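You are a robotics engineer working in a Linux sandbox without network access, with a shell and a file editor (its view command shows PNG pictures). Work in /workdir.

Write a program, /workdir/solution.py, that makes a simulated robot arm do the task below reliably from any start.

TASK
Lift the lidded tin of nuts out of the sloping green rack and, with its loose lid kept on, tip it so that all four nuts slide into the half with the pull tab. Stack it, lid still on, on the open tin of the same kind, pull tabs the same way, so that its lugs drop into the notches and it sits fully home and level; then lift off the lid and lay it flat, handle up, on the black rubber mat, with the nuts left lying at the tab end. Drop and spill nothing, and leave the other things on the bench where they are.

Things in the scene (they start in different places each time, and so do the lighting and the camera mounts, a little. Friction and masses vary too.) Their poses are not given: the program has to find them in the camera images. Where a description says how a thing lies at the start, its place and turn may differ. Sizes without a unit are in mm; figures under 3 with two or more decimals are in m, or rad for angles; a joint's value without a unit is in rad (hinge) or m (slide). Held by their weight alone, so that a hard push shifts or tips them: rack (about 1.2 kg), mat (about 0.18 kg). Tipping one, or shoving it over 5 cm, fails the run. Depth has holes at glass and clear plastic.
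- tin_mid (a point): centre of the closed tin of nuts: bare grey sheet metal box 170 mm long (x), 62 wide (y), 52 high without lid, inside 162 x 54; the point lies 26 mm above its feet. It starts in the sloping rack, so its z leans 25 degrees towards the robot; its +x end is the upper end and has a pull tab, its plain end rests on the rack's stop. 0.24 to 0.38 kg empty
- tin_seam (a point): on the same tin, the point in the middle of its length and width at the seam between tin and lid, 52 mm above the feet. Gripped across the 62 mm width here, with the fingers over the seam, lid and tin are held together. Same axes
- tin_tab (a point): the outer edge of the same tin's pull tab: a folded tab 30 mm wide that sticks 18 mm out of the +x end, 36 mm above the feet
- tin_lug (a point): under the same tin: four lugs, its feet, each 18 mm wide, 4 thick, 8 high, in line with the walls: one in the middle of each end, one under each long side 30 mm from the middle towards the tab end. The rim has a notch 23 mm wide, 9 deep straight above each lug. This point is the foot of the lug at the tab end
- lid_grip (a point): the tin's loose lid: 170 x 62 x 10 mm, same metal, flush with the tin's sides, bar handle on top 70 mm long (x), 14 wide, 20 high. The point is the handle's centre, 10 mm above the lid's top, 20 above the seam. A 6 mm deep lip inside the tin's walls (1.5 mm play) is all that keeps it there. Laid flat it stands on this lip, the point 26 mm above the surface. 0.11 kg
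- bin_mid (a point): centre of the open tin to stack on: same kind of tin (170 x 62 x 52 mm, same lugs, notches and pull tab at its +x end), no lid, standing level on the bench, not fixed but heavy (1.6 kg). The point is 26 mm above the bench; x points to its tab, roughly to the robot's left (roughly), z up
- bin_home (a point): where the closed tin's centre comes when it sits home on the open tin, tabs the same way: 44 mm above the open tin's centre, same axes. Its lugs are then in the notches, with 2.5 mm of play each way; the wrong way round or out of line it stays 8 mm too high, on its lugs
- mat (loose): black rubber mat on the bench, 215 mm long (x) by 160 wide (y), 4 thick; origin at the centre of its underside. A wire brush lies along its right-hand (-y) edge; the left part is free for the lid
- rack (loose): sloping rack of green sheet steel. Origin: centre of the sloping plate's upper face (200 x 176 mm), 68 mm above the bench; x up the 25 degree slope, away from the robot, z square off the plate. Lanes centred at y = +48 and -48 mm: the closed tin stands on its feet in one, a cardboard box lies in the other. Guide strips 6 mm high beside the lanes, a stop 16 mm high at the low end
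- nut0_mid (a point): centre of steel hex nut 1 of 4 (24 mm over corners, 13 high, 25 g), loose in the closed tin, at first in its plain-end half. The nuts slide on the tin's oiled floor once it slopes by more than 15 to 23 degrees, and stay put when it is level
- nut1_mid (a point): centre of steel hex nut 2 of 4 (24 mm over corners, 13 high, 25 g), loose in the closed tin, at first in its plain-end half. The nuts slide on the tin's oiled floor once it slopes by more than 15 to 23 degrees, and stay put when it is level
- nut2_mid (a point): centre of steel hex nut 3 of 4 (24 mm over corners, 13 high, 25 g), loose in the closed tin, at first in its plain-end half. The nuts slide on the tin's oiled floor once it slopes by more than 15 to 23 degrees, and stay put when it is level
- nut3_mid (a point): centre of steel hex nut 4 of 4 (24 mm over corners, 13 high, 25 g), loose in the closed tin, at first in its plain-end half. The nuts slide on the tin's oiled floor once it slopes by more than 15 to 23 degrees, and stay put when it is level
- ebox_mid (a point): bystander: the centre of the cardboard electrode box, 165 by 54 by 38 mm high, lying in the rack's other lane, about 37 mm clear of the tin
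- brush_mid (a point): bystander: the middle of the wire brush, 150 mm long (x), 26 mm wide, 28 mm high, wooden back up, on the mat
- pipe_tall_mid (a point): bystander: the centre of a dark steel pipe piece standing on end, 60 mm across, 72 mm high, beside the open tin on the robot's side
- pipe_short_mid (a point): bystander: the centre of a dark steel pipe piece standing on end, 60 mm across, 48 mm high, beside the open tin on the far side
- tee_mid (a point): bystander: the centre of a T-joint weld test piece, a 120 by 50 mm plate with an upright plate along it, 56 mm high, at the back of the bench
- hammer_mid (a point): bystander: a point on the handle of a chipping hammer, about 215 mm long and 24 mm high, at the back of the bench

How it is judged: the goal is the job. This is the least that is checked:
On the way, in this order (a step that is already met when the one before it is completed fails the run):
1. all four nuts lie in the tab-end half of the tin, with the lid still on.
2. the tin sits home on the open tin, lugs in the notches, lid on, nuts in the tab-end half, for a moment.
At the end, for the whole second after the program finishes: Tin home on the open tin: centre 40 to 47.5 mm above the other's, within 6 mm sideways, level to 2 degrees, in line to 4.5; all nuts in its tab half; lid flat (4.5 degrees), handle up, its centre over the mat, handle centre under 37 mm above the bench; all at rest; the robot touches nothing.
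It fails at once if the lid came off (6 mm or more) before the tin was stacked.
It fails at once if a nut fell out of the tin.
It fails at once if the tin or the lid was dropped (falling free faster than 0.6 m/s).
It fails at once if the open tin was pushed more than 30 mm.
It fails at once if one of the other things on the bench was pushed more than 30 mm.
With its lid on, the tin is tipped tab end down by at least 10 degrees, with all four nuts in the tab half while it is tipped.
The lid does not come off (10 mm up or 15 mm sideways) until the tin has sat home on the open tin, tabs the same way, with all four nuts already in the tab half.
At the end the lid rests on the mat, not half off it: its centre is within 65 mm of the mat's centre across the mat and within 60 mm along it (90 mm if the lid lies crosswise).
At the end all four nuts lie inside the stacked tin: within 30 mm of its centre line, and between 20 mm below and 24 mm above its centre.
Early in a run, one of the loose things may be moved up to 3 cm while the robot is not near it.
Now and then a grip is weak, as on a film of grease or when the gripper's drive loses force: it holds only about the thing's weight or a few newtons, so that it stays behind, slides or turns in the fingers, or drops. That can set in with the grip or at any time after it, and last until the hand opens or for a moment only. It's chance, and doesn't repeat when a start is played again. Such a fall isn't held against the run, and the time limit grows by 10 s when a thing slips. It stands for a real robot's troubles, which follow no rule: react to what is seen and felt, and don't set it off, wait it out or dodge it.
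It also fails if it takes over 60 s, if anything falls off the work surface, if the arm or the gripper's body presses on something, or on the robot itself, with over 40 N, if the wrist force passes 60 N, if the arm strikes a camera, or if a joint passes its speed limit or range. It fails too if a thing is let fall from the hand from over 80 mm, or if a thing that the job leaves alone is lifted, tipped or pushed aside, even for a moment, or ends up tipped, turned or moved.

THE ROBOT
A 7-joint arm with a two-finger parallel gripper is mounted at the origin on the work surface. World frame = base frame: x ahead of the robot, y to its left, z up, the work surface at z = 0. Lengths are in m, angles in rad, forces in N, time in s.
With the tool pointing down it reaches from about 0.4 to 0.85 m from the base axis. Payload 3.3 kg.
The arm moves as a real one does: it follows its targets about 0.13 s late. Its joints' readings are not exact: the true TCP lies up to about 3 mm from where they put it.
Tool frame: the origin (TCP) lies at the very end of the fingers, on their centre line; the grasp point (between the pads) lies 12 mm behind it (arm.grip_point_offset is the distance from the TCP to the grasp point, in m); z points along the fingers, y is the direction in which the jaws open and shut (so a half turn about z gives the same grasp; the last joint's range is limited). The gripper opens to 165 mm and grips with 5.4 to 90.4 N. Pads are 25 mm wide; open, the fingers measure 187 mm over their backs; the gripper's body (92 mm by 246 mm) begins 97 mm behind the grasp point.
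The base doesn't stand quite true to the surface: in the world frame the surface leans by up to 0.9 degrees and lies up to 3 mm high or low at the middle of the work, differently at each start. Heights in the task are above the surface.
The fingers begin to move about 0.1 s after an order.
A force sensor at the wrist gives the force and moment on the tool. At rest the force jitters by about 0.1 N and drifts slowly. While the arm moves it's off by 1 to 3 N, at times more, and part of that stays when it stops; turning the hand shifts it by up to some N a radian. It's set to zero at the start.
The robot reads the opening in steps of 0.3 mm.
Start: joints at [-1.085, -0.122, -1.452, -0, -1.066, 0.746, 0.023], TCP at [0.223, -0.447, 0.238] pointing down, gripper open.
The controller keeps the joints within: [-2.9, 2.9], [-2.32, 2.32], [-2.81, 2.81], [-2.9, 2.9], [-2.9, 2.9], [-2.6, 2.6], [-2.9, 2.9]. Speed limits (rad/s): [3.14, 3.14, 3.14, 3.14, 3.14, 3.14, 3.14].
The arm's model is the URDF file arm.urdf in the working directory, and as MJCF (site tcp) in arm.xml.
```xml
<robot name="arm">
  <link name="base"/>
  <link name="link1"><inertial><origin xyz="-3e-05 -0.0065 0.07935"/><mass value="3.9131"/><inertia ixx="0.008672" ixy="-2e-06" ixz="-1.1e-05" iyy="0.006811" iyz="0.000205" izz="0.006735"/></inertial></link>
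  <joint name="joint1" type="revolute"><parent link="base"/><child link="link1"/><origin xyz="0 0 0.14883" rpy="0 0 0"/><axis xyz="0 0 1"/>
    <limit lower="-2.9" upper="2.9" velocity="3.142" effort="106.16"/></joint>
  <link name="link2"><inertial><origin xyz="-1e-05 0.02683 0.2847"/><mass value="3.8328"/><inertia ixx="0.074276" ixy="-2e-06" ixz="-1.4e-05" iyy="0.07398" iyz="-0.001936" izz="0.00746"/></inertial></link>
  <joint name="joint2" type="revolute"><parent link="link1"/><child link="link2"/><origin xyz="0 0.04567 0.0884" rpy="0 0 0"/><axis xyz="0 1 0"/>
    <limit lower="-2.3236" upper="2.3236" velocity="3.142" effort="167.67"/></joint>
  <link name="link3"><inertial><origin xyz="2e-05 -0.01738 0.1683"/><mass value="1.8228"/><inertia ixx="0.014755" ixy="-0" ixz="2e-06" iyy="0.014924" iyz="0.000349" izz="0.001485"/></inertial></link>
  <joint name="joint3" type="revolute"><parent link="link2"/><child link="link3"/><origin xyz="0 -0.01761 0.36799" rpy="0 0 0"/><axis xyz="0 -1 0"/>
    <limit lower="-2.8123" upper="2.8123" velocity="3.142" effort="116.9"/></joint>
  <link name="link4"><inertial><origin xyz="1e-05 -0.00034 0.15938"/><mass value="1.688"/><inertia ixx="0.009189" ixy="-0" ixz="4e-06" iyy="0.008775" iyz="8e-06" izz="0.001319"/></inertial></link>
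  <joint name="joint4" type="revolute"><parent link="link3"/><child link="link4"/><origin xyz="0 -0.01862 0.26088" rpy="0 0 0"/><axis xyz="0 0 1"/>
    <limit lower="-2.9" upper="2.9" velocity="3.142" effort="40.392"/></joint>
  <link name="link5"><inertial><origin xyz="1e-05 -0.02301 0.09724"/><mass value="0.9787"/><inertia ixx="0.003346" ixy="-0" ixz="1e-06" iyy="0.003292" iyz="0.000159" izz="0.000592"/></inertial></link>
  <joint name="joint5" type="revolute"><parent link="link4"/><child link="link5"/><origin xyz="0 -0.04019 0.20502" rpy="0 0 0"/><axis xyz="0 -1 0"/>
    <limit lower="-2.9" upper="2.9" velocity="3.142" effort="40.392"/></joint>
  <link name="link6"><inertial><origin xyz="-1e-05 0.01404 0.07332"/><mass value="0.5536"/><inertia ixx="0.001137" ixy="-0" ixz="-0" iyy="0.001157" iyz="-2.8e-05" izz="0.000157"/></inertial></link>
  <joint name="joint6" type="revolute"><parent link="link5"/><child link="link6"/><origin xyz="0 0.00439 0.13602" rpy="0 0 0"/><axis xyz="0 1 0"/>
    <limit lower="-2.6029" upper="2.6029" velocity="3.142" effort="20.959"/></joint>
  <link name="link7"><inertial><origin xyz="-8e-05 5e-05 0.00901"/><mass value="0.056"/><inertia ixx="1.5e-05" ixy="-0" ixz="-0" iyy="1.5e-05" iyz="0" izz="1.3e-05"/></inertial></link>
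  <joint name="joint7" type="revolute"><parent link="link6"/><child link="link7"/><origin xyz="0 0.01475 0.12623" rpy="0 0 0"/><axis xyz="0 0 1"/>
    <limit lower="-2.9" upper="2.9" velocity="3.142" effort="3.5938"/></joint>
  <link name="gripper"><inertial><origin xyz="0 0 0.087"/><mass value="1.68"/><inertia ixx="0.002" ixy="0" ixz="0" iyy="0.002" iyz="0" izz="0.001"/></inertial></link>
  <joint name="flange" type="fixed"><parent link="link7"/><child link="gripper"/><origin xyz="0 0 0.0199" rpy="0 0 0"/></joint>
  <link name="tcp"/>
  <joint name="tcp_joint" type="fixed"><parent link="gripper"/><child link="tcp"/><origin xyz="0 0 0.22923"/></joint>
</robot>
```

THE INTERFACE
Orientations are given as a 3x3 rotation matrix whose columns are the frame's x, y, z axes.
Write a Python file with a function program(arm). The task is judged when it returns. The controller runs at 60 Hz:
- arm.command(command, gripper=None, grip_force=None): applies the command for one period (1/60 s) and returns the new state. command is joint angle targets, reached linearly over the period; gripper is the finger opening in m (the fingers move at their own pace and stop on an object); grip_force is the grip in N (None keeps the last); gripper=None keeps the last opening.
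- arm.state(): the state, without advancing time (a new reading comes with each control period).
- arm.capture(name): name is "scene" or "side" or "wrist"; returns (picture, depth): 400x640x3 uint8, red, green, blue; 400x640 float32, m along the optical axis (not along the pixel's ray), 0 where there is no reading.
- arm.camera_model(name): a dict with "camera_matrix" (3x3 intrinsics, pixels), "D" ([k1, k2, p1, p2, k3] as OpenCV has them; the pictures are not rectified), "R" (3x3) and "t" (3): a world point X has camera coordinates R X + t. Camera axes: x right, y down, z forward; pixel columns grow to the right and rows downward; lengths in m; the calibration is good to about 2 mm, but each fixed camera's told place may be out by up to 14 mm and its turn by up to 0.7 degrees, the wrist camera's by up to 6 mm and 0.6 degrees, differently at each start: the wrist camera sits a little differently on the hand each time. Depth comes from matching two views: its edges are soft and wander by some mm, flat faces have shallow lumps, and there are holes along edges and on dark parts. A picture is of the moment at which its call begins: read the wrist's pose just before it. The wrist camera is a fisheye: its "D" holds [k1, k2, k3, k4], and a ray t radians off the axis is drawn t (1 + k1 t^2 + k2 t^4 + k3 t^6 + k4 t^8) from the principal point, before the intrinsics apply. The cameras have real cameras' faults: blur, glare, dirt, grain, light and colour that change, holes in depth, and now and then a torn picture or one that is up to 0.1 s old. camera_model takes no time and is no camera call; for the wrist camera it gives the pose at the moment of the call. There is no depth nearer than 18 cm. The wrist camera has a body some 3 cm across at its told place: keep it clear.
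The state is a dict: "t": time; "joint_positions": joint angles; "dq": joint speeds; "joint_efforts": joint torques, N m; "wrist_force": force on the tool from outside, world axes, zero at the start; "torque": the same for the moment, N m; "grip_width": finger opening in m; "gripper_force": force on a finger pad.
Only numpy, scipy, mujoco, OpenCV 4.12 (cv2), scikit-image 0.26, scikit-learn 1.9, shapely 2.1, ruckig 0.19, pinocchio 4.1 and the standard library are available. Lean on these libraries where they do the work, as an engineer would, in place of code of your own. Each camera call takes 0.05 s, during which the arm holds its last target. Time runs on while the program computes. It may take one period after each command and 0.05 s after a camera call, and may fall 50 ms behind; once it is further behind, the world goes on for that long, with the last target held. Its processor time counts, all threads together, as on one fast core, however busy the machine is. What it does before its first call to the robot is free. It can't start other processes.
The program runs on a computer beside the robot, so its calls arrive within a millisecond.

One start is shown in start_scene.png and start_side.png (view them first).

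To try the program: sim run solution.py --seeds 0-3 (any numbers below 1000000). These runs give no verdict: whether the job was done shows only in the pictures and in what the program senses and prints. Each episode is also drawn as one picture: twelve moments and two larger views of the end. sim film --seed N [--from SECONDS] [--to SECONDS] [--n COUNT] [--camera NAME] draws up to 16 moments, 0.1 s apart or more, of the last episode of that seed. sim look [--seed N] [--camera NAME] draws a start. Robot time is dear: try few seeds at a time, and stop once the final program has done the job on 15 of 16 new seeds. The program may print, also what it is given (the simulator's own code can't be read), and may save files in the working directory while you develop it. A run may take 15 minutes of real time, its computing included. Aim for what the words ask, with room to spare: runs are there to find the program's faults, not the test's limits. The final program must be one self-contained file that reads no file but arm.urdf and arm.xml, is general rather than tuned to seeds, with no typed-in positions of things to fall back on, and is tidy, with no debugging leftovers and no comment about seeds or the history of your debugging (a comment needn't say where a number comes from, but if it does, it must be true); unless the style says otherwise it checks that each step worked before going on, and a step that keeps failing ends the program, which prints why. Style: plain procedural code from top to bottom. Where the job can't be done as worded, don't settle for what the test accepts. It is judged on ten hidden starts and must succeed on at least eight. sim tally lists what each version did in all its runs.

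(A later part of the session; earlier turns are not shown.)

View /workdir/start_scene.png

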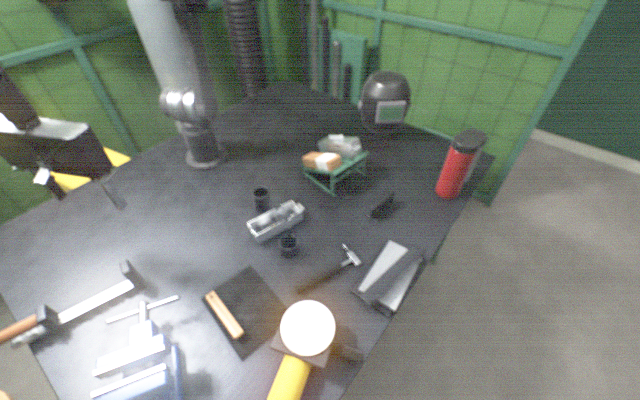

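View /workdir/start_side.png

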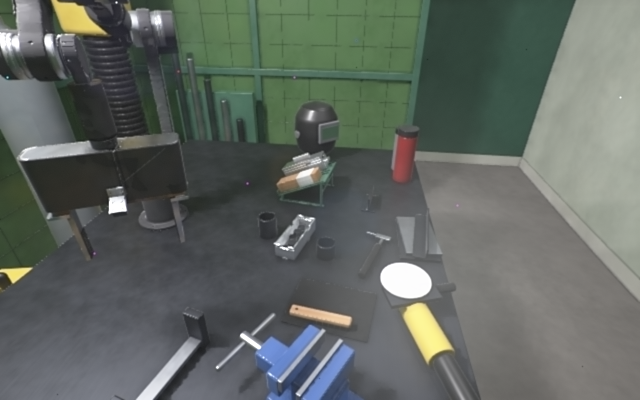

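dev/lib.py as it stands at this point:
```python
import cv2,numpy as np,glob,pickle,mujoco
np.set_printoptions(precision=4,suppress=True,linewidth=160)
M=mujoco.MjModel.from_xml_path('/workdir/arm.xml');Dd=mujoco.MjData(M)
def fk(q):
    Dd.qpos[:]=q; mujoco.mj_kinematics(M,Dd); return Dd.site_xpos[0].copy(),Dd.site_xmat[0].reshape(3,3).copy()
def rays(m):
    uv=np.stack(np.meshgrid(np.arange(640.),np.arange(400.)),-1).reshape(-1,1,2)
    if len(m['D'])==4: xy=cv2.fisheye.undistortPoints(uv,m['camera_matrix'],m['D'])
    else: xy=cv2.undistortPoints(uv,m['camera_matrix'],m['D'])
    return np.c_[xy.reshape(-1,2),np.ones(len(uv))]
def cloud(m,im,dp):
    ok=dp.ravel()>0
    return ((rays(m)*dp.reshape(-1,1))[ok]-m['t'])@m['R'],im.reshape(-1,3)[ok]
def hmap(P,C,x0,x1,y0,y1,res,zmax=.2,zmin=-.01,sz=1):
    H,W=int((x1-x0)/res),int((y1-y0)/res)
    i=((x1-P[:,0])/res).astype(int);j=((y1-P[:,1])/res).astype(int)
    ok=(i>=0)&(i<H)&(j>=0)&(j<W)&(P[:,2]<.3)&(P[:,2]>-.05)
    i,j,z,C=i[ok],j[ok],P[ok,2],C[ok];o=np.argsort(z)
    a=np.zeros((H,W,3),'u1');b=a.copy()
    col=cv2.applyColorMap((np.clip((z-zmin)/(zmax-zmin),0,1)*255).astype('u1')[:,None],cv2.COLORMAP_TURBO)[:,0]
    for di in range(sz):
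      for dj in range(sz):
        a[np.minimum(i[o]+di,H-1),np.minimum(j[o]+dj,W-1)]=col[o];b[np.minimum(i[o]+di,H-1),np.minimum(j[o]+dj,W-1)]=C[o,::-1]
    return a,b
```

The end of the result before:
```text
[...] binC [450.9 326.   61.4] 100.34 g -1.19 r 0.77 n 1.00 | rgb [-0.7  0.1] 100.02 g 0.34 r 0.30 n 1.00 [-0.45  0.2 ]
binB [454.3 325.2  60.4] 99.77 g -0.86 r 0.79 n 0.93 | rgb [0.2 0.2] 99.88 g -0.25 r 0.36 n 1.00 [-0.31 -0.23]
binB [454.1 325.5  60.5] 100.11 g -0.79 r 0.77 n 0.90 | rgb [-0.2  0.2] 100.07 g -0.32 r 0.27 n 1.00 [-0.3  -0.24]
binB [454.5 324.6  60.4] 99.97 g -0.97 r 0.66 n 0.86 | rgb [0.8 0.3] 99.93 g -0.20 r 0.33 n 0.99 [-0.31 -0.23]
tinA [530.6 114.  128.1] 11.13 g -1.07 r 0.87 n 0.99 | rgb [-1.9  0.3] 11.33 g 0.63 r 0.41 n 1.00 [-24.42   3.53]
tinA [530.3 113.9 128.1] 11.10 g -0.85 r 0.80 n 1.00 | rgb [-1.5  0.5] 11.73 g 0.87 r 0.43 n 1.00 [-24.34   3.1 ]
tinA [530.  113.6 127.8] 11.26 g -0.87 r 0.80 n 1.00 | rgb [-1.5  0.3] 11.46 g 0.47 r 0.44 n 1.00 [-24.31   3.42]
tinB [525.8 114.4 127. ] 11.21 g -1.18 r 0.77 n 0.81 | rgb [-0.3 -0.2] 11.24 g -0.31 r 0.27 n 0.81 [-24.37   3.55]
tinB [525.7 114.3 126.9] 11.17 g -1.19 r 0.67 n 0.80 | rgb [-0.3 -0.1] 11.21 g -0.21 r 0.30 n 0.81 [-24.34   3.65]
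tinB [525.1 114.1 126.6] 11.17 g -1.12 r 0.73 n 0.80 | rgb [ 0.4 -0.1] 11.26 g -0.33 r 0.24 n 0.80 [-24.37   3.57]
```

```bash
cd /workdir; cat > dev/f2.py <<'E'
from lib import *
rows=[]
for f in sorted(glob.glob('data/p2_*')):
    out,(c,T,B,Mt)=pickle.load(open(f,'rb'));print(f,c@[.55,0,1]);A=[]
    for k in range(0,19,2):
        tag,s,m,im,dp=out[k];P,C=cloud(m,im,dp);p,R=fk(s['joint_positions']);L=(P-p)@R
        L=L[(abs(L[:,0])<.03)&(L[:,1]<-.06)&(L[:,1]>-.11)&(abs(L[:,2]+.01)<.03)]*1000;A.append(L)
        if len(L)>20:print(tag,len(L),np.percentile(L[:,0],[3,97]).round(1),np.median(L[:,1]).round(1),np.percentile(L[:,2],[90,95,98]).round(1))
    L=np.vstack(A);r=[]
    for a,b,o in ((0,2,0),(1,2,82.6)):
        I=np.zeros((400,400,3),'u1');I[200]=I[:,200]=80
        for v in L: cv2.circle(I,(int(200+(v[a]+o)*6),int(200+v[b]*6)),1,(255,255,255))
        r.append(I)
    rows.append(np.vstack(r))
cv2.imwrite('pics/a.png',np.hstack(rows))
d=pickle.load(open(sorted(glob.glob('data/p0_*'))[0],'rb'))
P=np.vstack([cloud(*d[n])[0] for n in('scene','side')]);P=P[(P[:,2]>.25)&(P[:,2]<.7)];C=np.zeros((len(P),3),'u1');P[:,2]=.1
a=hmap(P,C,-1,1.2,-1.2,1.2,.004,sz=2)[0];cv2.circle(a,(300,300),100,(0,0,255));cv2.imwrite('pics/b.png',a)
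E
python3 dev/f2.py
```

View /workdir/pics/a.png

View /workdir/pics/b.png

```text
data/p2_1799220300508653459.pkl 0.0014555687123043088
survey 225 [-11.5  11. ] -81.8 [-7.8 -5.8 -3.7]
binA 228 [-11.7  10.7] -81.7 [-7.3 -6.   0.2]
binC 223 [-11.7  10. ] -81.9 [-8.  -6.4 -4. ]
binC 225 [-11.8   9.9] -81.6 [-9.4 -7.3 -5.7]
binB 228 [-12.1  10.3] -81.9 [-8.8 -6.6 -4. ]
tinA 227 [-11.7   9.8] -81.8 [-7.7 -6.1 -3.8]
tinA 237 [-11.6  11.3] -82.1 [-7.7 -5.8 -0.4]
tinB 226 [-11.6  10.2] -81.8 [-8.2 -6.5 -5.8]
mat 227 [-11.7  10.4] -81.9 [-8.3 -6.4  0.1]
mat 224 [-12.1   9.7] -81.6 [-8.6 -6.2 -4.4]
data/p2_1799220300530950452.pkl -0.003629578446306757
survey 247 [-15.5   6.6] -84.8 [-4.8 -1.9 -0.9]
binA 254 [-15.7   7.1] -84.5 [-4.7 -3.1 -1.5]
binC 251 [-15.2   6.7] -84.4 [-5.5 -3.4 -1.9]
binC 260 [-15.6   6.4] -84.5 [-4.6 -1.9 -0.5]
binB 261 [-15.6   6.1] -84.8 [-6.4 -3.4 -1. ]
tinA 257 [-15.5   6.9] -84.4 [-5.8 -3.3  0.1]
tinA 233 [-15.2   6. ] -84.4 [-5.8 -2.7  0.7]
tinB 234 [-15.4   5.7] -84.8 [-6.4 -4.1 -2. ]
mat 182 [-15.7   7.1] -84.3 [-4.2 -2.  -0.2]
mat 247 [-15.4   6.2] -84.4 [-6.  -2.9 -0.2]
data/p2_1799220300597933682.pkl -0.0016425406477589568
survey 255 [-13.2   9.1] -83.4 [-3.8 -1.8  0.3]
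binA 191 [-13.3   9.1] -83.3 [-1.6  1.3 10. ]
binC 224 [-13.1   9.1] -83.3 [-4.1 -0.6  2.3]
binC 255 [-13.3   8.7] -83.5 [-3.1 -0.5  1.1]
binB 222 [-13.4   9.3] -83.7 [-1.9 -0.4  1.4]
tinA 269 [-13.    8.3] -83.3 [-2.4 -0.3  4.1]
tinA 254 [-12.9   9.2] -83.5 [-2.   0.4  3.4]
tinB 265 [-13.4   8.1] -83.0 [-3.1 -1.2  2.3]
mat 211 [-13.3   9.3] -83.2 [-3.1  0.   1.4]
mat 259 [-13.4   8.4] -83.3 [-2.7 -0.4  2.4]
data/p2_1799220300674823266.pkl 0.008093751239812564
survey 208 [-11.3  11.2] -84.8 [-11.4  -8.7  -6.5]
binA 207 [-11.3   9.9] -84.8 [-10.7  -8.9  -3.8]
binC 213 [-11.2  10.3] -84.9 [-11.8  -9.9  -7.7]
binC 209 [-11.5  10.5] -84.5 [-11.5  -9.3  -8.1]
binB 202 [-11.6  10.9] -85.0 [-11.3  -9.2   0.5]
tinA 174 [-11.3  10. ] -84.5 [-12.5  -9.5  -4.9]
tinA 209 [-11.3  10.1] -84.9 [-11.6  -9.8  -6.2]
tinB 222 [-11.4  10.6] -84.8 [-10.7  -8.6   3.8]
mat 199 [-11.3  10.1] -84.8 [-12.1 -10.7  -8. ]
mat 211 [-11.4  11.2] -84.7 [-11.3  -8.7  -4.6]
```

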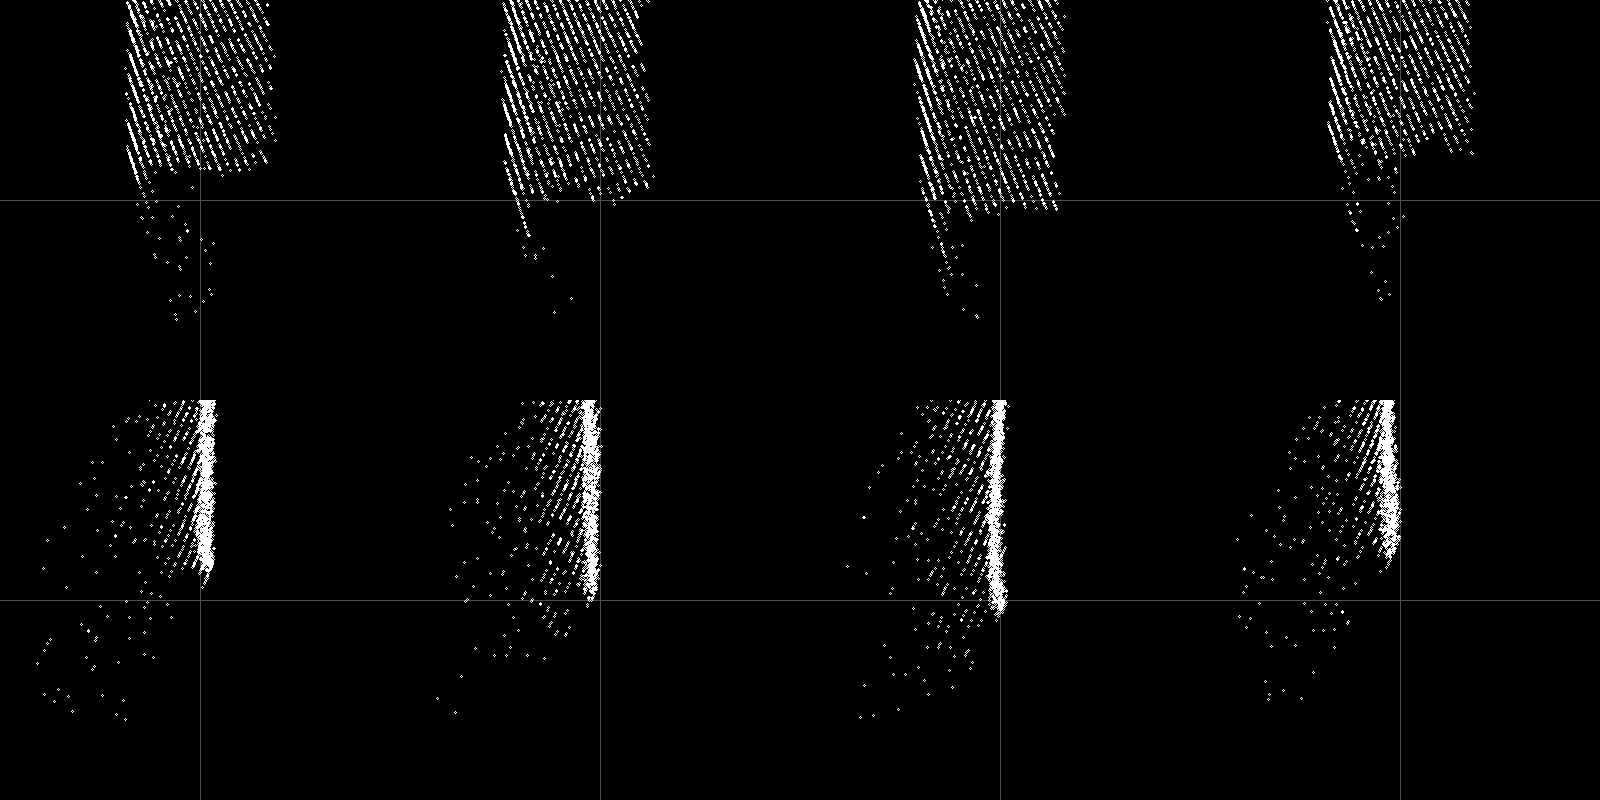

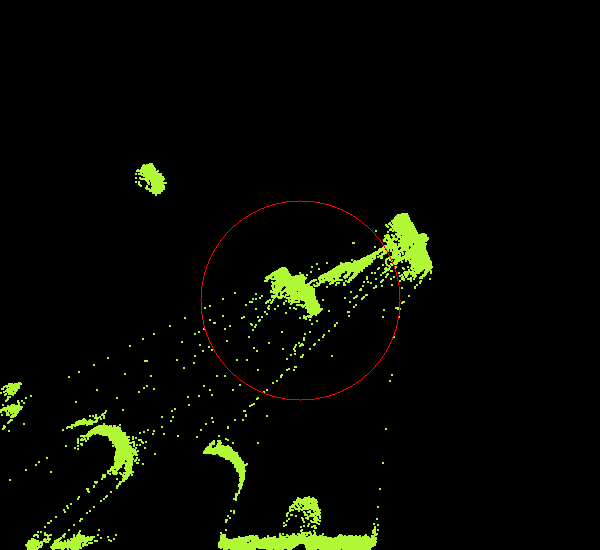

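```bash
cd /workdir; cat > solution.py <<'E'
"""Take the lidded tin from the rack, tip its nuts to the tab end, stack it, lay its lid on the mat.

Poses are 4x4 matrices. The frame of a tin or a lid lies in the middle of its top, x towards the
tab, z up. Everything is found in the wrist camera's depth, because that holds in any light.
"""
from types import SimpleNamespace

import cv2
import mujoco
import numpy as np
from scipy.optimize import least_squares
from scipy.spatial.transform import Rotation

RATE = 60
TRIES = 3

# The things (m, rad)
HALF_LENGTH, HALF_WIDTH = 0.085, 0.031
RIM_HEIGHT, CLOSED_HEIGHT, LID_HEIGHT, MAT_HEIGHT = 0.052, 0.062, 0.016, 0.004
HOME_RISE = 0.054  # from the open tin's rim to the lid's top when stacked
LUG_HEIGHT = 0.008
HANDLE_LENGTH = 0.070
RACK_SLOPE, RACK_LID_HEIGHT = np.radians(25), 0.122

# The handling (m, rad, N)
TRAVEL_HEIGHT = 0.215  # the fingertips clear the loaded rack
GRIP_DEPTH = 0.024  # fingertips below the lid's top, so that the pads cover the seam
GRIP_LEAN = np.radians(8)  # keeps the held lid outside the camera's blind range
TIP_ANGLE = np.radians(36)
TIN_FORCE, LID_FORCE = 70.0, 40.0
WIDE_OPEN, TIN_OPEN, LID_OPEN = 0.165, 0.092, 0.100

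# The height map of the bench
CELL = 0.004
MAP_CORNER = np.array([0.1, -0.7])
MAP_SHAPE = (225, 350)

MODEL = mujoco.MjModel.from_xml_path("arm.xml")
DATA = mujoco.MjData(MODEL)
JOINT_LIMITS = MODEL.jnt_range[:, 1] - 0.03


# ---------------------------------------------------------------- geometry

def pose(xyz=(0, 0, 0), yaw=0.0, pitch=0.0, roll=0.0):
    T = np.eye(4)
    T[:3, :3] = Rotation.from_euler("ZYX", [yaw, pitch, roll]).as_matrix()
    T[:3, 3] = xyz
    return T


def shift(x=0.0, y=0.0, z=0.0):
    return pose((x, y, z))


def yaw_of(T):
    return np.arctan2(T[1, 0], T[0, 0])


def tilt_of(T):
    return np.arccos(min(1.0, T[2, 2]))


def transform(T, points):
    return points @ T[:3, :3].T + T[:3, 3]


def relative(T, other):
    return np.linalg.solve(T, other)


def at_height(T, z):
    return shift(z=z - T[2, 3]) @ T


def hand_down(xyz, yaw):
    """The tool pointing down, its camera on the side that yaw points to."""
    return pose(xyz, yaw, np.pi)


# ---------------------------------------------------------------- motion

def tool_pose(q):
    DATA.qpos[:] = q
    mujoco.mj_kinematics(MODEL, DATA)
    T = np.eye(4)
    T[:3, :3] = DATA.site_xmat[0].reshape(3, 3)
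    T[:3, 3] = DATA.site_xpos[0]
    return T


def solve_joints(T, q=None):
    """Inverse kinematics; None if out of reach. Joint 6 follows joint 2 to use up the spare joint."""
    if q is None:
        bearing = np.arctan2(T[1, 3], T[0, 3])
        twist = (bearing - yaw_of(T)) % (2 * np.pi) - np.pi
        q = np.array([bearing, 0.0, -1.5, 0.0, -0.9, 0.75, twist])
    J = np.zeros((7, 7))
    J[6] = [0, -0.6, 0, 0, 0, 1, 0]
    for _ in range(60):
        now = tool_pose(q)
        turn = Rotation.from_matrix(T[:3, :3] @ now[:3, :3].T).as_rotvec()
        error = np.r_[T[:3, 3] - now[:3, 3], turn, 0.75 - J[6] @ q]
        if np.abs(error).max() < 1e-5:
            q = (q + np.pi) % (2 * np.pi) - np.pi
            return q if (np.abs(q) < JOINT_LIMITS).all() else None
        mujoco.mj_comPos(MODEL, DATA)
        mujoco.mj_jacSite(MODEL, DATA, J[:3], J[3:6], 0)
        step = np.linalg.solve(J.T @ J + 1e-6 * np.eye(7), J.T @ error)
        q = q + step * min(1.0, 0.3 / np.abs(step).max())
    return None


def joints_for(T, q=None):
    q = solve_joints(T, q)
    if q is None:
        raise RuntimeError(f"the hand cannot reach {T[:3, 3].round(3)} as needed")
    return q


def send(rig, q, **gripper):
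    rig.q = q
    return rig.arm.command(q, **gripper)


def wait(rig, seconds):
    return [send(rig, rig.q) for _ in range(round(seconds * RATE))]


def smooth_steps(seconds):
    u = np.linspace(0, 1, int(seconds * RATE) + 1)[1:]
    return u ** 3 * (10 - 15 * u + 6 * u * u)


def swing_to(rig, T, speed=1.3):
    """A move in joint space, for use above everything on the bench."""
    start, change = rig.q, joints_for(T) - rig.q
    distance = np.linalg.norm(T[:3, 3] - tool_pose(start)[:3, 3])
    for u in smooth_steps(max(0.5, np.abs(change).max() / speed, 2.1 * np.sqrt(distance / speed))):
        send(rig, start + u * change)


def move_to(rig, T, seconds):
    """A move of the tool along a straight line."""
    start = tool_pose(rig.q)
    turn = Rotation.from_matrix(start[:3, :3].T @ T[:3, :3]).as_rotvec()
    between = np.eye(4)
    for u in smooth_steps(seconds):
        between[:3, :3] = start[:3, :3] @ Rotation.from_rotvec(u * turn).as_matrix()
        between[:3, 3] = start[:3, 3] + u * (T[:3, 3] - start[:3, 3])
        send(rig, joints_for(between, rig.q))


def rise_to(rig, z):
    T = tool_pose(rig.q)
    if z - T[2, 3] > 0.002:
        move_to(rig, at_height(T, z), 0.3 + 4 * (z - T[2, 3]))


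def sensed(rig, key, seconds=0.15):
    return np.mean([state[key] for state in wait(rig, seconds)], axis=0)


def actual_pose(rig):
    return tool_pose(rig.arm.state()["joint_positions"])


def lower_to_contact(rig, distance, force, speed=0.012):
    """Go down until something pushes back; returns the tool's pose there, or None."""
    start = tool_pose(rig.q)
    free = sensed(rig, "wrist_force")[2]
    recent = [0.0] * 3
    for drop in np.r_[np.arange(0, distance, speed / RATE), [distance] * 12]:
        state = send(rig, joints_for(shift(z=-drop) @ start, rig.q))
        recent = recent[1:] + [state["wrist_force"][2] - free]
        if min(recent) > force:
            touch = actual_pose(rig)
            move_to(rig, at_height(start, touch[2, 3]), 0.05)
            return touch
    return None


def set_fingers(rig, opening, force=None):
    """Move the fingers until they stop; returns their opening."""
    widths = [send(rig, rig.q, gripper=opening, grip_force=force)["grip_width"]]
    while len(widths) < 18 or (np.ptp(widths[-8:]) > 0.0005 and len(widths) < 2 * RATE):
        widths.append(send(rig, rig.q)["grip_width"])
    return widths[-1]


# ---------------------------------------------------------------- seeing

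def set_up(arm):
    camera = arm.camera_model("wrist")
    q = np.array(arm.state()["joint_positions"])
    world_to_camera = np.eye(4)
    world_to_camera[:3, :3], world_to_camera[:3, 3] = camera["R"], camera["t"]
    pixels = np.stack(np.meshgrid(np.arange(640.0), np.arange(260.0)), axis=-1).reshape(-1, 1, 2)
    rays = cv2.fisheye.undistortPoints(pixels, camera["camera_matrix"], camera["D"])[:, 0]
    return SimpleNamespace(arm=arm, q=q, rays=np.c_[rays, np.ones(len(rays))],
                           mount=np.linalg.inv(world_to_camera @ tool_pose(q)))


def look(rig, frames=3, settle=0.35):
    """Point clouds from the wrist camera, in the world frame, one for each picture."""
    wait(rig, settle)
    shots = [(actual_pose(rig), rig.arm.capture("wrist")[1]) for _ in range(frames)]
    clouds = []
    for tool, depth in shots:
        depth = depth.ravel()[:len(rig.rays)]
        seen = (depth > 0) & (depth < 0.8)
        clouds.append(transform(tool @ rig.mount, rig.rays[seen] * depth[seen, None]))
    return clouds


def fit_plane(points, T, tolerances):
    """Lay the frame's xy plane onto the points that are near it."""
    for tolerance in tolerances:
        local = transform(np.linalg.inv(T), points)
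        local = local[np.abs(local[:, 2]) < tolerance]
        if len(local) < 100:
            return None
        a, b, c = np.linalg.lstsq(np.c_[local[:, :2], np.ones(len(local))], local[:, 2], rcond=None)[0]
        T = T @ pose((0, 0, c), 0, -np.arctan(a), np.arctan(b))
    return T


def fit_bench(points, T, radius):
    """Lay the frame onto the bench around it."""
    near = points[np.linalg.norm(points[:, :2] - T[:2, 3], axis=1) < radius]
    T = fit_plane(near[::3], T, (0.02, 0.008, 0.005, 0.003, 0.002, 0.002))
    if T is None:
        raise RuntimeError("the wrist camera does not see the bench")
    return T


def on_bench(rig, xy, yaw, height=0.0):
    """A frame parallel to the bench, at a height above it."""
    normal, origin = rig.bench[:3, 2], rig.bench[:3, 3]
    z = origin[2] - normal[:2] @ (xy - origin[:2]) / normal[2]
    T = rig.bench @ pose(yaw=yaw - yaw_of(rig.bench))
    T[:3, 3] = *xy, z + height
    return T


def height_map(rig, clouds):
    """The height above the bench in each cell, NaN where nothing was seen."""
    points = np.vstack(clouds)
    heights = ((points - rig.bench[:3, 3]) @ rig.bench[:3, 2]).astype(np.float32)
    cells = np.rint((points[:, :2] - MAP_CORNER) / CELL).astype(int)
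    below_hand = points[:, 2] < actual_pose(rig)[2, 3] - 0.03
    keep = (cells >= 0).all(1) & (cells < MAP_SHAPE).all(1) & (heights > -0.02) & below_hand
    grid = np.full(MAP_SHAPE, -1, np.float32)
    np.maximum.at(grid, tuple(cells[keep].T), heights[keep])
    grid = np.where(grid == -1, cv2.dilate(grid, np.ones((3, 3), np.uint8)), grid)
    return np.where(grid == -1, np.nan, grid)


def lattice(xs, ys):
    return np.stack(np.meshgrid(xs, ys), axis=-1).reshape(-1, 2) / 1000


def ring(half_x, half_y, step):
    along = np.linspace(-half_x, half_x, 2 * half_x // step + 1)
    across = np.linspace(-half_y, half_y, 2 * half_y // step + 1)
    return np.vstack([lattice(along, [-half_y, half_y]), lattice([-half_x, half_x], across)])


def band(xy, low, high, base=0.0, slope=0.0):
    """Template rows (x, y, lowest, highest height) for points on a slope; low and high in mm."""
    z = base + xy[:, 0] * np.tan(slope)
    return np.c_[xy[:, 0] * np.cos(slope), xy[:, 1], z + low / 1000, z + high / 1000]


def lid_template(height, slope=0.0):
    return np.vstack([band(lattice(np.linspace(-76, 76, 14), [-23, -17, 17, 23]), -11, 11, height, slope),
                      band(lattice(np.linspace(-26, 26, 8), [-2, 2]), 11, 34, height, slope),
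                      band(ring(96, 44, 10), -200, -21 if height > 0.04 else -9, height, slope)])


def open_tin_template():
    return np.vstack([band(ring(83, 29, 6), 36, 60), band(ring(112, 45, 10), -10, 12),
                      band(lattice(np.linspace(-68, 68, 16), [-12, 12]), 5, 42)])


def mat_template():
    along = np.linspace(-68, 68, 18)
    return np.vstack([band(lattice(along, [-61, -55, -49]), 24, 40),
                      band(lattice(along, [-78, -32]), -3, 12),
                      band(lattice([-98, 98], np.linspace(-70, 70, 15)), 2.5, 8),
                      band(lattice([-116, 116], np.linspace(-70, 70, 15)), -4, 2.5),
                      band(lattice(np.linspace(-95, 95, 15), [-15, 25, 70]), 2.5, 8),
                      band(lattice(np.linspace(-95, 95, 15), [-90, 90]), -4, 2.5)])


def match(grid, template, yaws, near=None, radius=0.06):
    """Slide and turn a template over the height map; returns its best place, yaw and score."""
    anchor = template[0]
    cells = np.argwhere((grid > anchor[2]) & (grid < anchor[3]))
    if near is None:
        cells = cells[cells.sum(1) % 2 == 0]
    padding = 70
    padded = np.pad(grid, padding, constant_values=np.nan)
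    strides = np.array([padded.shape[1], 1])
    best = None, None, 0.0
    for yaw in yaws:
        turned = template[:, :2] @ pose(yaw=yaw)[:2, :2].T
        centres = cells - np.rint(turned[0] / CELL).astype(int)
        xy = centres * CELL + MAP_CORNER
        keep = np.hypot(*xy.T) < 0.8 if near is None else np.hypot(*(xy - near).T) < radius
        if not keep.any():
            continue
        offsets = np.rint(turned / CELL).astype(int) @ strides
        heights = padded.ravel()[((centres[keep] + padding) @ strides)[:, None] + offsets]
        fits = (heights > template[:, 2]) & (heights < template[:, 3])
        scores = fits.mean(1) + 0.5 * np.isnan(heights).mean(1)
        if scores.max() > best[2]:
            best = xy[keep][scores.argmax()], yaw, scores.max()
    return best


def turns(middle, spread, step=4):
    return middle + np.radians(np.arange(-spread, spread + 1, step))


def edge_offsets(local, span):
    """Where the points of a tin's top end, all round its outline: rows (x, y, nx, ny, offset)."""
    top = local[(local[:, 2] > -0.006) & (local[:, 2] < 0.005)]
    halves = HALF_LENGTH, HALF_WIDTH
    rows = []
    for axis, sign in (0, 1), (0, -1), (1, 1), (1, -1):
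        out, along = sign * top[:, axis] - halves[axis], top[:, 1 - axis]
        limit = halves[1 - axis] - 0.003
        bins = np.floor((along + limit) / 0.004).astype(int)
        keep = (np.abs(out) < span) & (np.abs(along) < limit)
        furthest = np.full(int(2 * limit / 0.004) + 1, -np.inf)
        np.maximum.at(furthest, bins[keep], out[keep])
        for index in np.flatnonzero(np.isfinite(furthest)):
            row = np.zeros(5)
            row[axis], row[1 - axis] = sign * halves[axis], (index + 0.5) * 0.004 - limit
            row[2 + axis], row[4] = sign, furthest[index]
            rows.append(row)
    return np.array(rows).reshape(-1, 5)


def fit_outline(clouds, T):
    """Slide and turn the frame in its plane until a tin's outline fits; None if it does not."""
    clouds = [c[np.linalg.norm(c - T[:3, 3], axis=1) < 0.12] for c in clouds]
    for span in 0.014, 0.007, 0.005:
        rows = np.vstack([edge_offsets(transform(np.linalg.inv(T), c), span) for c in clouds])
        x, y, nx, ny, offsets = rows.T
        if min((nx != 0).sum(), (ny > 0).sum(), (ny < 0).sum()) < 4 * len(clouds):
            return None
        # The last unknown is how much larger or smaller the outline looks in depth.
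        A = np.c_[nx, ny, x * ny - y * nx, np.ones(len(rows))]
        fit = least_squares(lambda p: A @ p - offsets, np.zeros(4), lambda p: A,
                            loss="soft_l1", f_scale=0.0007)
        T = T @ pose((*fit.x[:2], 0), fit.x[2])
    return T if abs(fit.x[3]) < 0.003 and np.median(np.abs(fit.fun)) < 0.002 else None


def fit_lid(clouds, T):
    """The exact pose of a lid's top from a rough one, or None."""
    points = np.vstack(clouds)
    for tolerances in (0.012, 0.005, 0.003), (0.002,):
        local = transform(np.linalg.inv(T), points)
        T = fit_plane(points[(np.abs(local[:, :2]) < [0.078, 0.025]).all(1)], T, tolerances)
        if T is not None:
            T = fit_outline(clouds, T)
        if T is None:
            return None
    return T


def fit_open_tin(rig, clouds, rough):
    """The exact pose of the open tin's rim, or None."""
    xy, yaw, score = match(height_map(rig, clouds[:1]), open_tin_template(),
                           turns(yaw_of(rough), 24, 3), rough[:2, 3])
    if score < 0.7:
        return None
    foot = fit_bench(np.vstack(clouds), on_bench(rig, xy, yaw), 0.2)
    return fit_outline(clouds, foot @ shift(z=RIM_HEIGHT))


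def view_from_above(T, yaw, z, back=0.11):
    """The tool's pose that has the camera looking down on a thing."""
    return hand_down((*T[:2, 3], z), yaw) @ shift(x=back)


# ---------------------------------------------------------------- the steps

def calibrate_reach(rig, clouds):
    """Correct the camera's place along the tool by the fingertip that it sees."""
    points = transform(np.linalg.inv(actual_pose(rig)), np.vstack(clouds))
    pad_y = -rig.arm.state()["grip_width"] / 2
    finger = points[(np.abs(points - [0, pad_y, -0.01]) < [0.02, 0.012, 0.025]).all(1)]
    if len(finger) < 100:
        return
    pad = finger[np.abs(finger[:, 1] - np.median(finger[:, 1])) < 0.002]
    strips = np.array_split(pad[np.argsort(pad[:, 0])], 12)
    tip = np.median([strip[:, 2].max() for strip in strips])
    rig.mount = shift(z=-np.clip(tip + 0.001, -0.007, 0.007)) @ rig.mount


def survey(rig):
    """Find the bench, then roughly the closed tin, the open tin and the mat."""
    wanted = {"closed tin": (lid_template(RACK_LID_HEIGHT, RACK_SLOPE), turns(0, 60), RACK_LID_HEIGHT),
              "open tin": (open_tin_template(), turns(np.pi / 2, 76), RIM_HEIGHT),
              "mat": (mat_template(), turns(0, 48), MAT_HEIGHT)}
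    clouds, found = [], {}
    for bearing in 0.0, 0.45, -0.45:
        swing_to(rig, pose(yaw=bearing) @ hand_down((0.38, 0, 0.3), 0))
        if not clouds:
            calibrate_reach(rig, look(rig))
        clouds += look(rig, 1, 0.3 if clouds else 0)
        rig.bench = fit_bench(np.vstack(clouds), shift(x=0.55), 0.4)
        rig.heights = height_map(rig, clouds)
        for name, (template, yaws, height) in wanted.items():
            xy, yaw, score = match(rig.heights, template, yaws)
            print(name, xy, yaw, score)
            if score > 0.76:
                found[name] = on_bench(rig, xy, yaw, height)
        if len(found) == len(wanted):
            return found["closed tin"] @ pose(pitch=-RACK_SLOPE), found["open tin"], found["mat"]
    raise RuntimeError("not found: " + ", ".join(wanted.keys() - found.keys()))


def calibrate_on_open_tin(rig, rough):
    """Look at the open tin with the hand turned both ways; correct the camera until the views agree."""
    bearing = np.arctan2(rough[1, 3], rough[0, 3])
    for _ in range(TRIES):
        views = []
        for side in -1, 1:
            swing_to(rig, view_from_above(rough, bearing + side * np.pi / 2, TRAVEL_HEIGHT, 0.08))
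            tin = fit_open_tin(rig, look(rig, 4), rough)
            if tin is not None:
                rough, tool = tin, actual_pose(rig)
                views.append((tool, relative(tool, tin)))
        if len(views) < 2:
            continue

        def correction(p):
            return pose((p[0], p[1], 0), 0, p[2], p[3])

        def mismatch(p):
            a, b = (tool @ correction(p) @ seen for tool, seen in views)
            return np.r_[a[:2, 3] - b[:2, 3], a[:2, 2] - b[:2, 2]]

        p = least_squares(mismatch, np.zeros(4)).x
        print("calib", p[:2] * 1000, np.degrees(p[2:]))
        if np.hypot(*p[:2]) < 0.011 and np.hypot(*p[2:]) < np.radians(1.3):
            rig.mount = correction(p) @ rig.mount
            a, b = (tool @ correction(p) @ seen for tool, seen in views)
            tin = a @ pose(relative(a, b)[:3, 3] / 2, yaw_of(relative(a, b)) / 2)
            rig.bench = tin @ shift(z=-RIM_HEIGHT)
            return tin
    raise RuntimeError("the views of the open tin do not agree")


def find_closed_tin(rig, rough):
    view = view_from_above(rough, yaw_of(rough), TRAVEL_HEIGHT, 0.09)
    swing_to(rig, view)
    for _ in range(TRIES):
        clouds = look(rig)
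        xy, yaw, score = match(height_map(rig, clouds[:1]), lid_template(RACK_LID_HEIGHT, RACK_SLOPE),
                               turns(yaw_of(rough), 24, 3), rough[:2, 3])
        if score > 0.7:
            tin = fit_lid(clouds, on_bench(rig, xy, yaw, RACK_LID_HEIGHT) @ pose(pitch=-RACK_SLOPE))
            if tin is not None:
                return tin
    raise RuntimeError("the closed tin is not to be seen")


def seen_in_hand(rig, clouds, grasp):
    tool = actual_pose(rig)
    tin = fit_lid(clouds, tool @ np.linalg.inv(grasp))
    if tin is not None:
        d = relative(tool @ np.linalg.inv(grasp), tin)
        print("in hand", d[:3, 3] * 1000, Rotation.from_matrix(d[:3, :3]).as_euler("ZYX", degrees=True))
        return relative(tin, tool)
    print("in hand: none")


def say(rig, *a):
    print("%.1f" % rig.arm.state()["t"], *a)


def show(T):
    return (T[:3, 3] * 1000).round(1), Rotation.from_matrix(T[:3, :3]).as_euler("ZYX", degrees=True).round(2)


def program(arm):
    rig = set_up(arm)
    tin, base, mat = survey(rig)
    base = calibrate_on_open_tin(rig, base)
    say(rig, "base", show(base))
    send(rig, rig.q, gripper=TIN_OPEN)
    tin = find_closed_tin(rig, tin)
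    say(rig, "tin", show(tin))
    grasp = shift(z=-GRIP_DEPTH + 0.012) @ pose(pitch=-GRIP_LEAN) @ hand_down((0, 0, -0.012), 0)
    move_to(rig, tin @ shift(z=0.06) @ grasp, 0.9)
    move_to(rig, tin @ grasp, 0.8)
    wait(rig, 0.2)
    f0 = sensed(rig, "wrist_force")
    say(rig, "width", set_fingers(rig, 0.04, TIN_FORCE), sensed(rig, "wrist_force") - f0)
    move_to(rig, tin @ shift(0.003, 0, 0.025) @ grasp, 0.7)
    seen_in_hand(rig, look(rig), grasp)
    say(rig, "lifted", sensed(rig, "wrist_force") - f0)
    rise_to(rig, TRAVEL_HEIGHT + 0.02)
    bearing = np.arctan2(base[1, 3], base[0, 3])
    level = on_bench(rig, base[:2, 3], bearing, TRAVEL_HEIGHT + 0.02) @ shift(x=-0.21)
    swing_to(rig, level @ grasp, 0.9)
    clouds = look(rig)
    seen_in_hand(rig, clouds, grasp)
    again = fit_open_tin(rig, clouds, base)
    say(rig, "base again", again is not None and show(relative(base, again)))
    before = sensed(rig, "torque", 0.3)
    move_to(rig, level @ pose(pitch=TIP_ANGLE) @ grasp, 1.2)
    wait(rig, 0.6)
    move_to(rig, level @ grasp, 1.0)
    clouds = look(rig, 4)
    held = seen_in_hand(rig, clouds, grasp)
    again = fit_open_tin(rig, clouds, base)
    say(rig, "base again", again is not None and show(relative(base, again)))
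    say(rig, "moment", (sensed(rig, "torque", 0.3) - before) @ level[:3, :3])
    home = base @ shift(z=HOME_RISE)
    swing_to(rig, home @ shift(z=0.1) @ held, 0.9)
    move_to(rig, home @ shift(z=0.014) @ held, 0.9)
    wait(rig, 0.3)
    touch = lower_to_contact(rig, 0.02, 4.0)
    say(rig, "touch", touch is not None and show(relative(home, touch @ np.linalg.inv(held))))
    set_fingers(rig, LID_OPEN)
    rise_to(rig, 0.17)
    move_to(rig, view_from_above(home, yaw_of(home) - np.pi / 2, 0.17, 0.07), 1.4)
    lid = fit_lid(look(rig), home)
    say(rig, "stacked", show(relative(home, lid)))
    grip = hand_down((0, 0, 0.005), -np.pi / 2)
    move_to(rig, lid @ shift(z=0.04) @ grip, 0.7)
    move_to(rig, lid @ grip, 0.6)
    wait(rig, 0.2)
    f0 = sensed(rig, "wrist_force")
    say(rig, "width", set_fingers(rig, 0.04, LID_FORCE), sensed(rig, "wrist_force") - f0)
    move_to(rig, lid @ shift(z=0.02) @ grip, 0.6)
    rise_to(rig, TRAVEL_HEIGHT)
    swing_to(rig, at_height(mat @ shift(y=0.02) @ grip, TRAVEL_HEIGHT))
    clouds = look(rig, 2)
    xy, yaw, score = match(height_map(rig, clouds[:1]), mat_template(), turns(yaw_of(mat), 24, 2), mat[:2, 3])
    say(rig, "mat", xy, yaw, score)
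    mat = on_bench(rig, xy, yaw, MAT_HEIGHT)
    rest = mat @ shift(y=0.02, z=LID_HEIGHT)
    move_to(rig, rest @ shift(z=0.008) @ grip, 1.2)
    wait(rig, 0.2)
    touch = lower_to_contact(rig, 0.016, 3.0)
    say(rig, "touch", touch is not None and show(relative(rest, touch @ np.linalg.inv(grip))))
    set_fingers(rig, LID_OPEN)
    rise_to(rig, 0.1)
    move_to(rig, view_from_above(rest, yaw_of(rest) - np.pi / 2, TRAVEL_HEIGHT, 0.04), 0.8)
    lid = fit_lid(look(rig), rest)
    say(rig, "laid", lid is not None and show(relative(rest, lid)))
E
cat > dev/rec.py <<'E'

_program = program
def program(arm):
    import pickle, time, traceback
    np.set_printoptions(precision=3, suppress=True)
    log, shots = [], []
    class Proxy:
        grip_point_offset = arm.grip_point_offset
        def state(s): return arm.state()
        def camera_model(s, n): return arm.camera_model(n)
        def command(s, q, **k):
            st = arm.command(q, **k); log.append((q, k, st)); return st
        def capture(s, n):
            st, m = arm.state(), arm.camera_model(n); r = arm.capture(n); shots.append((n, st, m) + tuple(r)); return r
    try:
        _program(Proxy())
    except Exception:
        print(traceback.format_exc())
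    finally:
        f = '/workdir/data/r_%d.pkl' % (time.time_ns() // 1000 % 10**10); print(f, 't=%.1f' % arm.state()['t'])
        pickle.dump((log, shots), open(f, 'wb'))
E
cat > dev/go.sh <<'E'
cd /workdir; cat solution.py dev/rec.py > dev/run.py; sim run dev/run.py --seeds $1 | tee -a data/log.txt
E
cat > dev/t1.py <<'E'
import sys;sys.path.insert(0,'/workdir')
from lib import *
import solution as S,time
class Fake:
    def __init__(s,sh): s.sh=sh
    def state(s): return s.sh[1]
    def camera_model(s,n): return s.sh[2]
    def capture(s,n): return s.sh[3:]
    def command(s,*a,**k): return s.sh[1]
if __name__=='__main__':
 for f in sorted(glob.glob('data/p2_*')):
    out,(c,T,B,Mt)=pickle.load(open(f,'rb'));print(f,T[:2],B[:2],Mt[:2])
    a=Fake(out[0]);rig=S.set_up(a);t=time.time();tin,base,mat=S.survey(rig);print(time.time()-t)
    for k in (1,2,4,5,7,8):
        a.sh=out[k];t=time.time();r=S.fit_open_tin(rig,S.look(rig,1,0),base);print(r is not None and S.show(r),time.time()-t)
    for k in (10,11):
        a.sh=out[k];print(S.show(S.find_closed_tin(rig,tin)))
    a.sh=out[16];cl=S.look(rig,1,0);rig.bench=S.fit_bench(cl[0],mat@S.shift(z=-.004),.3);H=S.height_map(rig,cl)
    xy,yaw,sc=S.match(H,S.mat_template(),S.turns(S.yaw_of(mat),24,2),mat[:2,3]);print(xy,yaw,sc)
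    L=S.transform(np.linalg.inv(S.on_bench(rig,xy,yaw)),cl[0]);im=hmap(L,np.zeros((len(L),3),'u1'),-.16,.16,-.16,.16,.001,zmax=.012,zmin=-.004,sz=3)[0]
    cv2.rectangle(im,(80,53),(240,267),(255,255,255));cv2.imwrite('pics/m%s.png'%f[-8:-4],im)
 cv2.imwrite('pics/a.png',np.hstack([cv2.imread(f) for f in glob.glob('pics/m????.png')]))
E
python3 dev/t1.py
```

View /workdir/pics/a.png

```text
data/p2_1799220300508653459.pkl (array([0.48 , 0.126]), 8) (array([ 0.632, -0.25 ]), 102) (array([0.456, 0.326]), -4)
closed tin [0.48  0.128] 0.13962634015954636 0.9230769230769231
open tin [ 0.632 -0.248] 1.7802358370342162 0.9367816091954023
mat [0.468 0.38 ] -0.06981317007977318 0.8955555555555555
0.10854601860046387
(array([ 631.7, -241. ,   46. ]), array([101.56,  -0.59,  -0.55])) 0.028433561325073242
(array([ 631.7, -240.9,   46. ]), array([101.55,  -0.59,  -0.55])) 0.02969503402709961
(array([ 627.3, -242.2,   45.6]), array([101.48,  -0.06,  -0.26])) 0.028575897216796875
(array([ 627.6, -242.1,   45.5]), array([101.24,  -0.05,  -0.27])) 0.032027482986450195
(array([ 629.3, -245. ,   44.5]), array([101.32,   0.19,  -0.73])) 0.028537988662719727
(array([ 629.4, -244.7,   44.5]), array([101.59,   0.2 ,  -0.75])) 0.030425071716308594
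(array([480.8, 129.2, 116.9]), array([ 11.28, -25.37,  -0.34]))
(array([481.1, 129. , 117.1]), array([ 10.87, -25.32,   0.4 ]))
[0.472 0.376] -0.06981322659751014 0.9955555555555555
data/p2_1799220300530950452.pkl (array([ 0.52 , -0.066]), 0) (array([0.508, 0.258]), 70) (array([ 0.468, -0.294]), -8)
closed tin [ 0.52  -0.064] 0.13962634015954636 0.9461538461538461
open tin [0.508 0.26 ] 1.2217304763960306 0.896551724137931
mat [ 0.488 -0.24 ] -0.13962634015954636 0.8377777777777778
0.0791478157043457
(array([497.4, 261.7,  49.2]), array([68.46, -0.79, -0.01])) 0.027237892150878906
(array([497.3, 261.7,  49.3]), array([68.44, -0.79, -0.01])) 0.028086423873901367
(array([503.3, 260.3,  49.9]), array([68.93, -0.68, -0.11])) 0.02807140350341797
(array([503.2, 260.5,  49.9]), array([69.02, -0.69, -0.14])) 0.026393890380859375
(array([504.9, 266.3,  49.3]), array([68.74, -0.66, -0.2 ])) 0.026971817016601562
(array([504.9, 265.6,  49.3]), array([68.3 , -0.69, -0.18])) 0.025454044342041016
(array([520.6, -63.7, 113.2]), array([  4.41, -25.29,   1.08]))
(array([520.4, -63.7, 113.1]), array([  4.41, -25.33,   0.78]))
[ 0.484 -0.236] -0.13962388583623347 0.9777777777777777
data/p2_1799220300597933682.pkl (array([0.452, 0.146]), 0) (array([ 0.532, -0.294]), 70) (array([ 0.48 , -0.114]), -4)
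closed tin [0.444 0.144] 0.0 0.9038461538461539
open tin [ 0.532 -0.3  ] 1.2217304763960306 0.882183908045977
mat [ 0.5  -0.06] -0.06981317007977318 0.9422222222222222
0.07433795928955078
(array([ 527.6, -292.5,   50.3]), array([70.57,  0.37,  0.04])) 0.029593706130981445
(array([ 527.7, -291.9,   50.3]), array([70.53,  0.36,  0.04])) 0.02858424186706543
(array([ 527. , -292.4,   50.2]), array([70.61,  0.55,  0.35])) 0.026491403579711914
(array([ 527. , -292.6,   50.2]), array([70.91,  0.53,  0.41])) 0.02682805061340332
(array([ 526.7, -292.1,   49.1]), array([70.58,  0.85,  0.31])) 0.02802562713623047
(array([ 526.4, -292.1,   49.1]), array([70.6 ,  0.87,  0.31])) 0.030059099197387695
(array([442.5, 146.7, 117.4]), array([  2.78, -24.76,  -0.41]))
(array([442.6, 146.7, 117.6]), array([  2.73, -24.65,  -0.63]))
[ 0.5   -0.064] -0.03490751902257023 0.9733333333333334
data/p2_1799220300674823266.pkl (array([0.532, 0.114]), 4) (array([0.452, 0.33 ]), 102) (array([ 0.54 , -0.326]), 8)
closed tin [0.528 0.112] 0.13962634015954636 0.9153846153846155
open tin [0.452 0.332] 1.7802358370342162 0.8505747126436782
mat [ 0.556 -0.268] 0.13962634015954636 0.8377777777777778
0.0770106315612793
(array([449.9, 327.9,  53.7]), array([100.08,  -0.42,   0.04])) 0.03142738342285156
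(array([449.6, 329.1,  53.7]), array([99.94, -0.42,  0.04])) 0.029621124267578125
(array([450.8, 326.1,  54.3]), array([100.12,  -0.31,   0.41])) 0.02937173843383789
(array([450.3, 326. ,  54.3]), array([100.56,  -0.32,   0.39])) 0.025457382202148438
(array([453.8, 326.2,  53.3]), array([99.69,  0.14,  0.35])) 0.02785801887512207
(array([453.9, 326.1,  53.3]), array([99.97,  0.15,  0.35])) 0.0262298583984375
(array([529.2, 114. , 120.5]), array([ 11.12, -24.64,   0.7 ]))
(array([528.8, 113.8, 120.3]), array([ 10.81, -24.53,   0.41]))
[ 0.552 -0.268] 0.13963196886095694 0.9555555555555556
```

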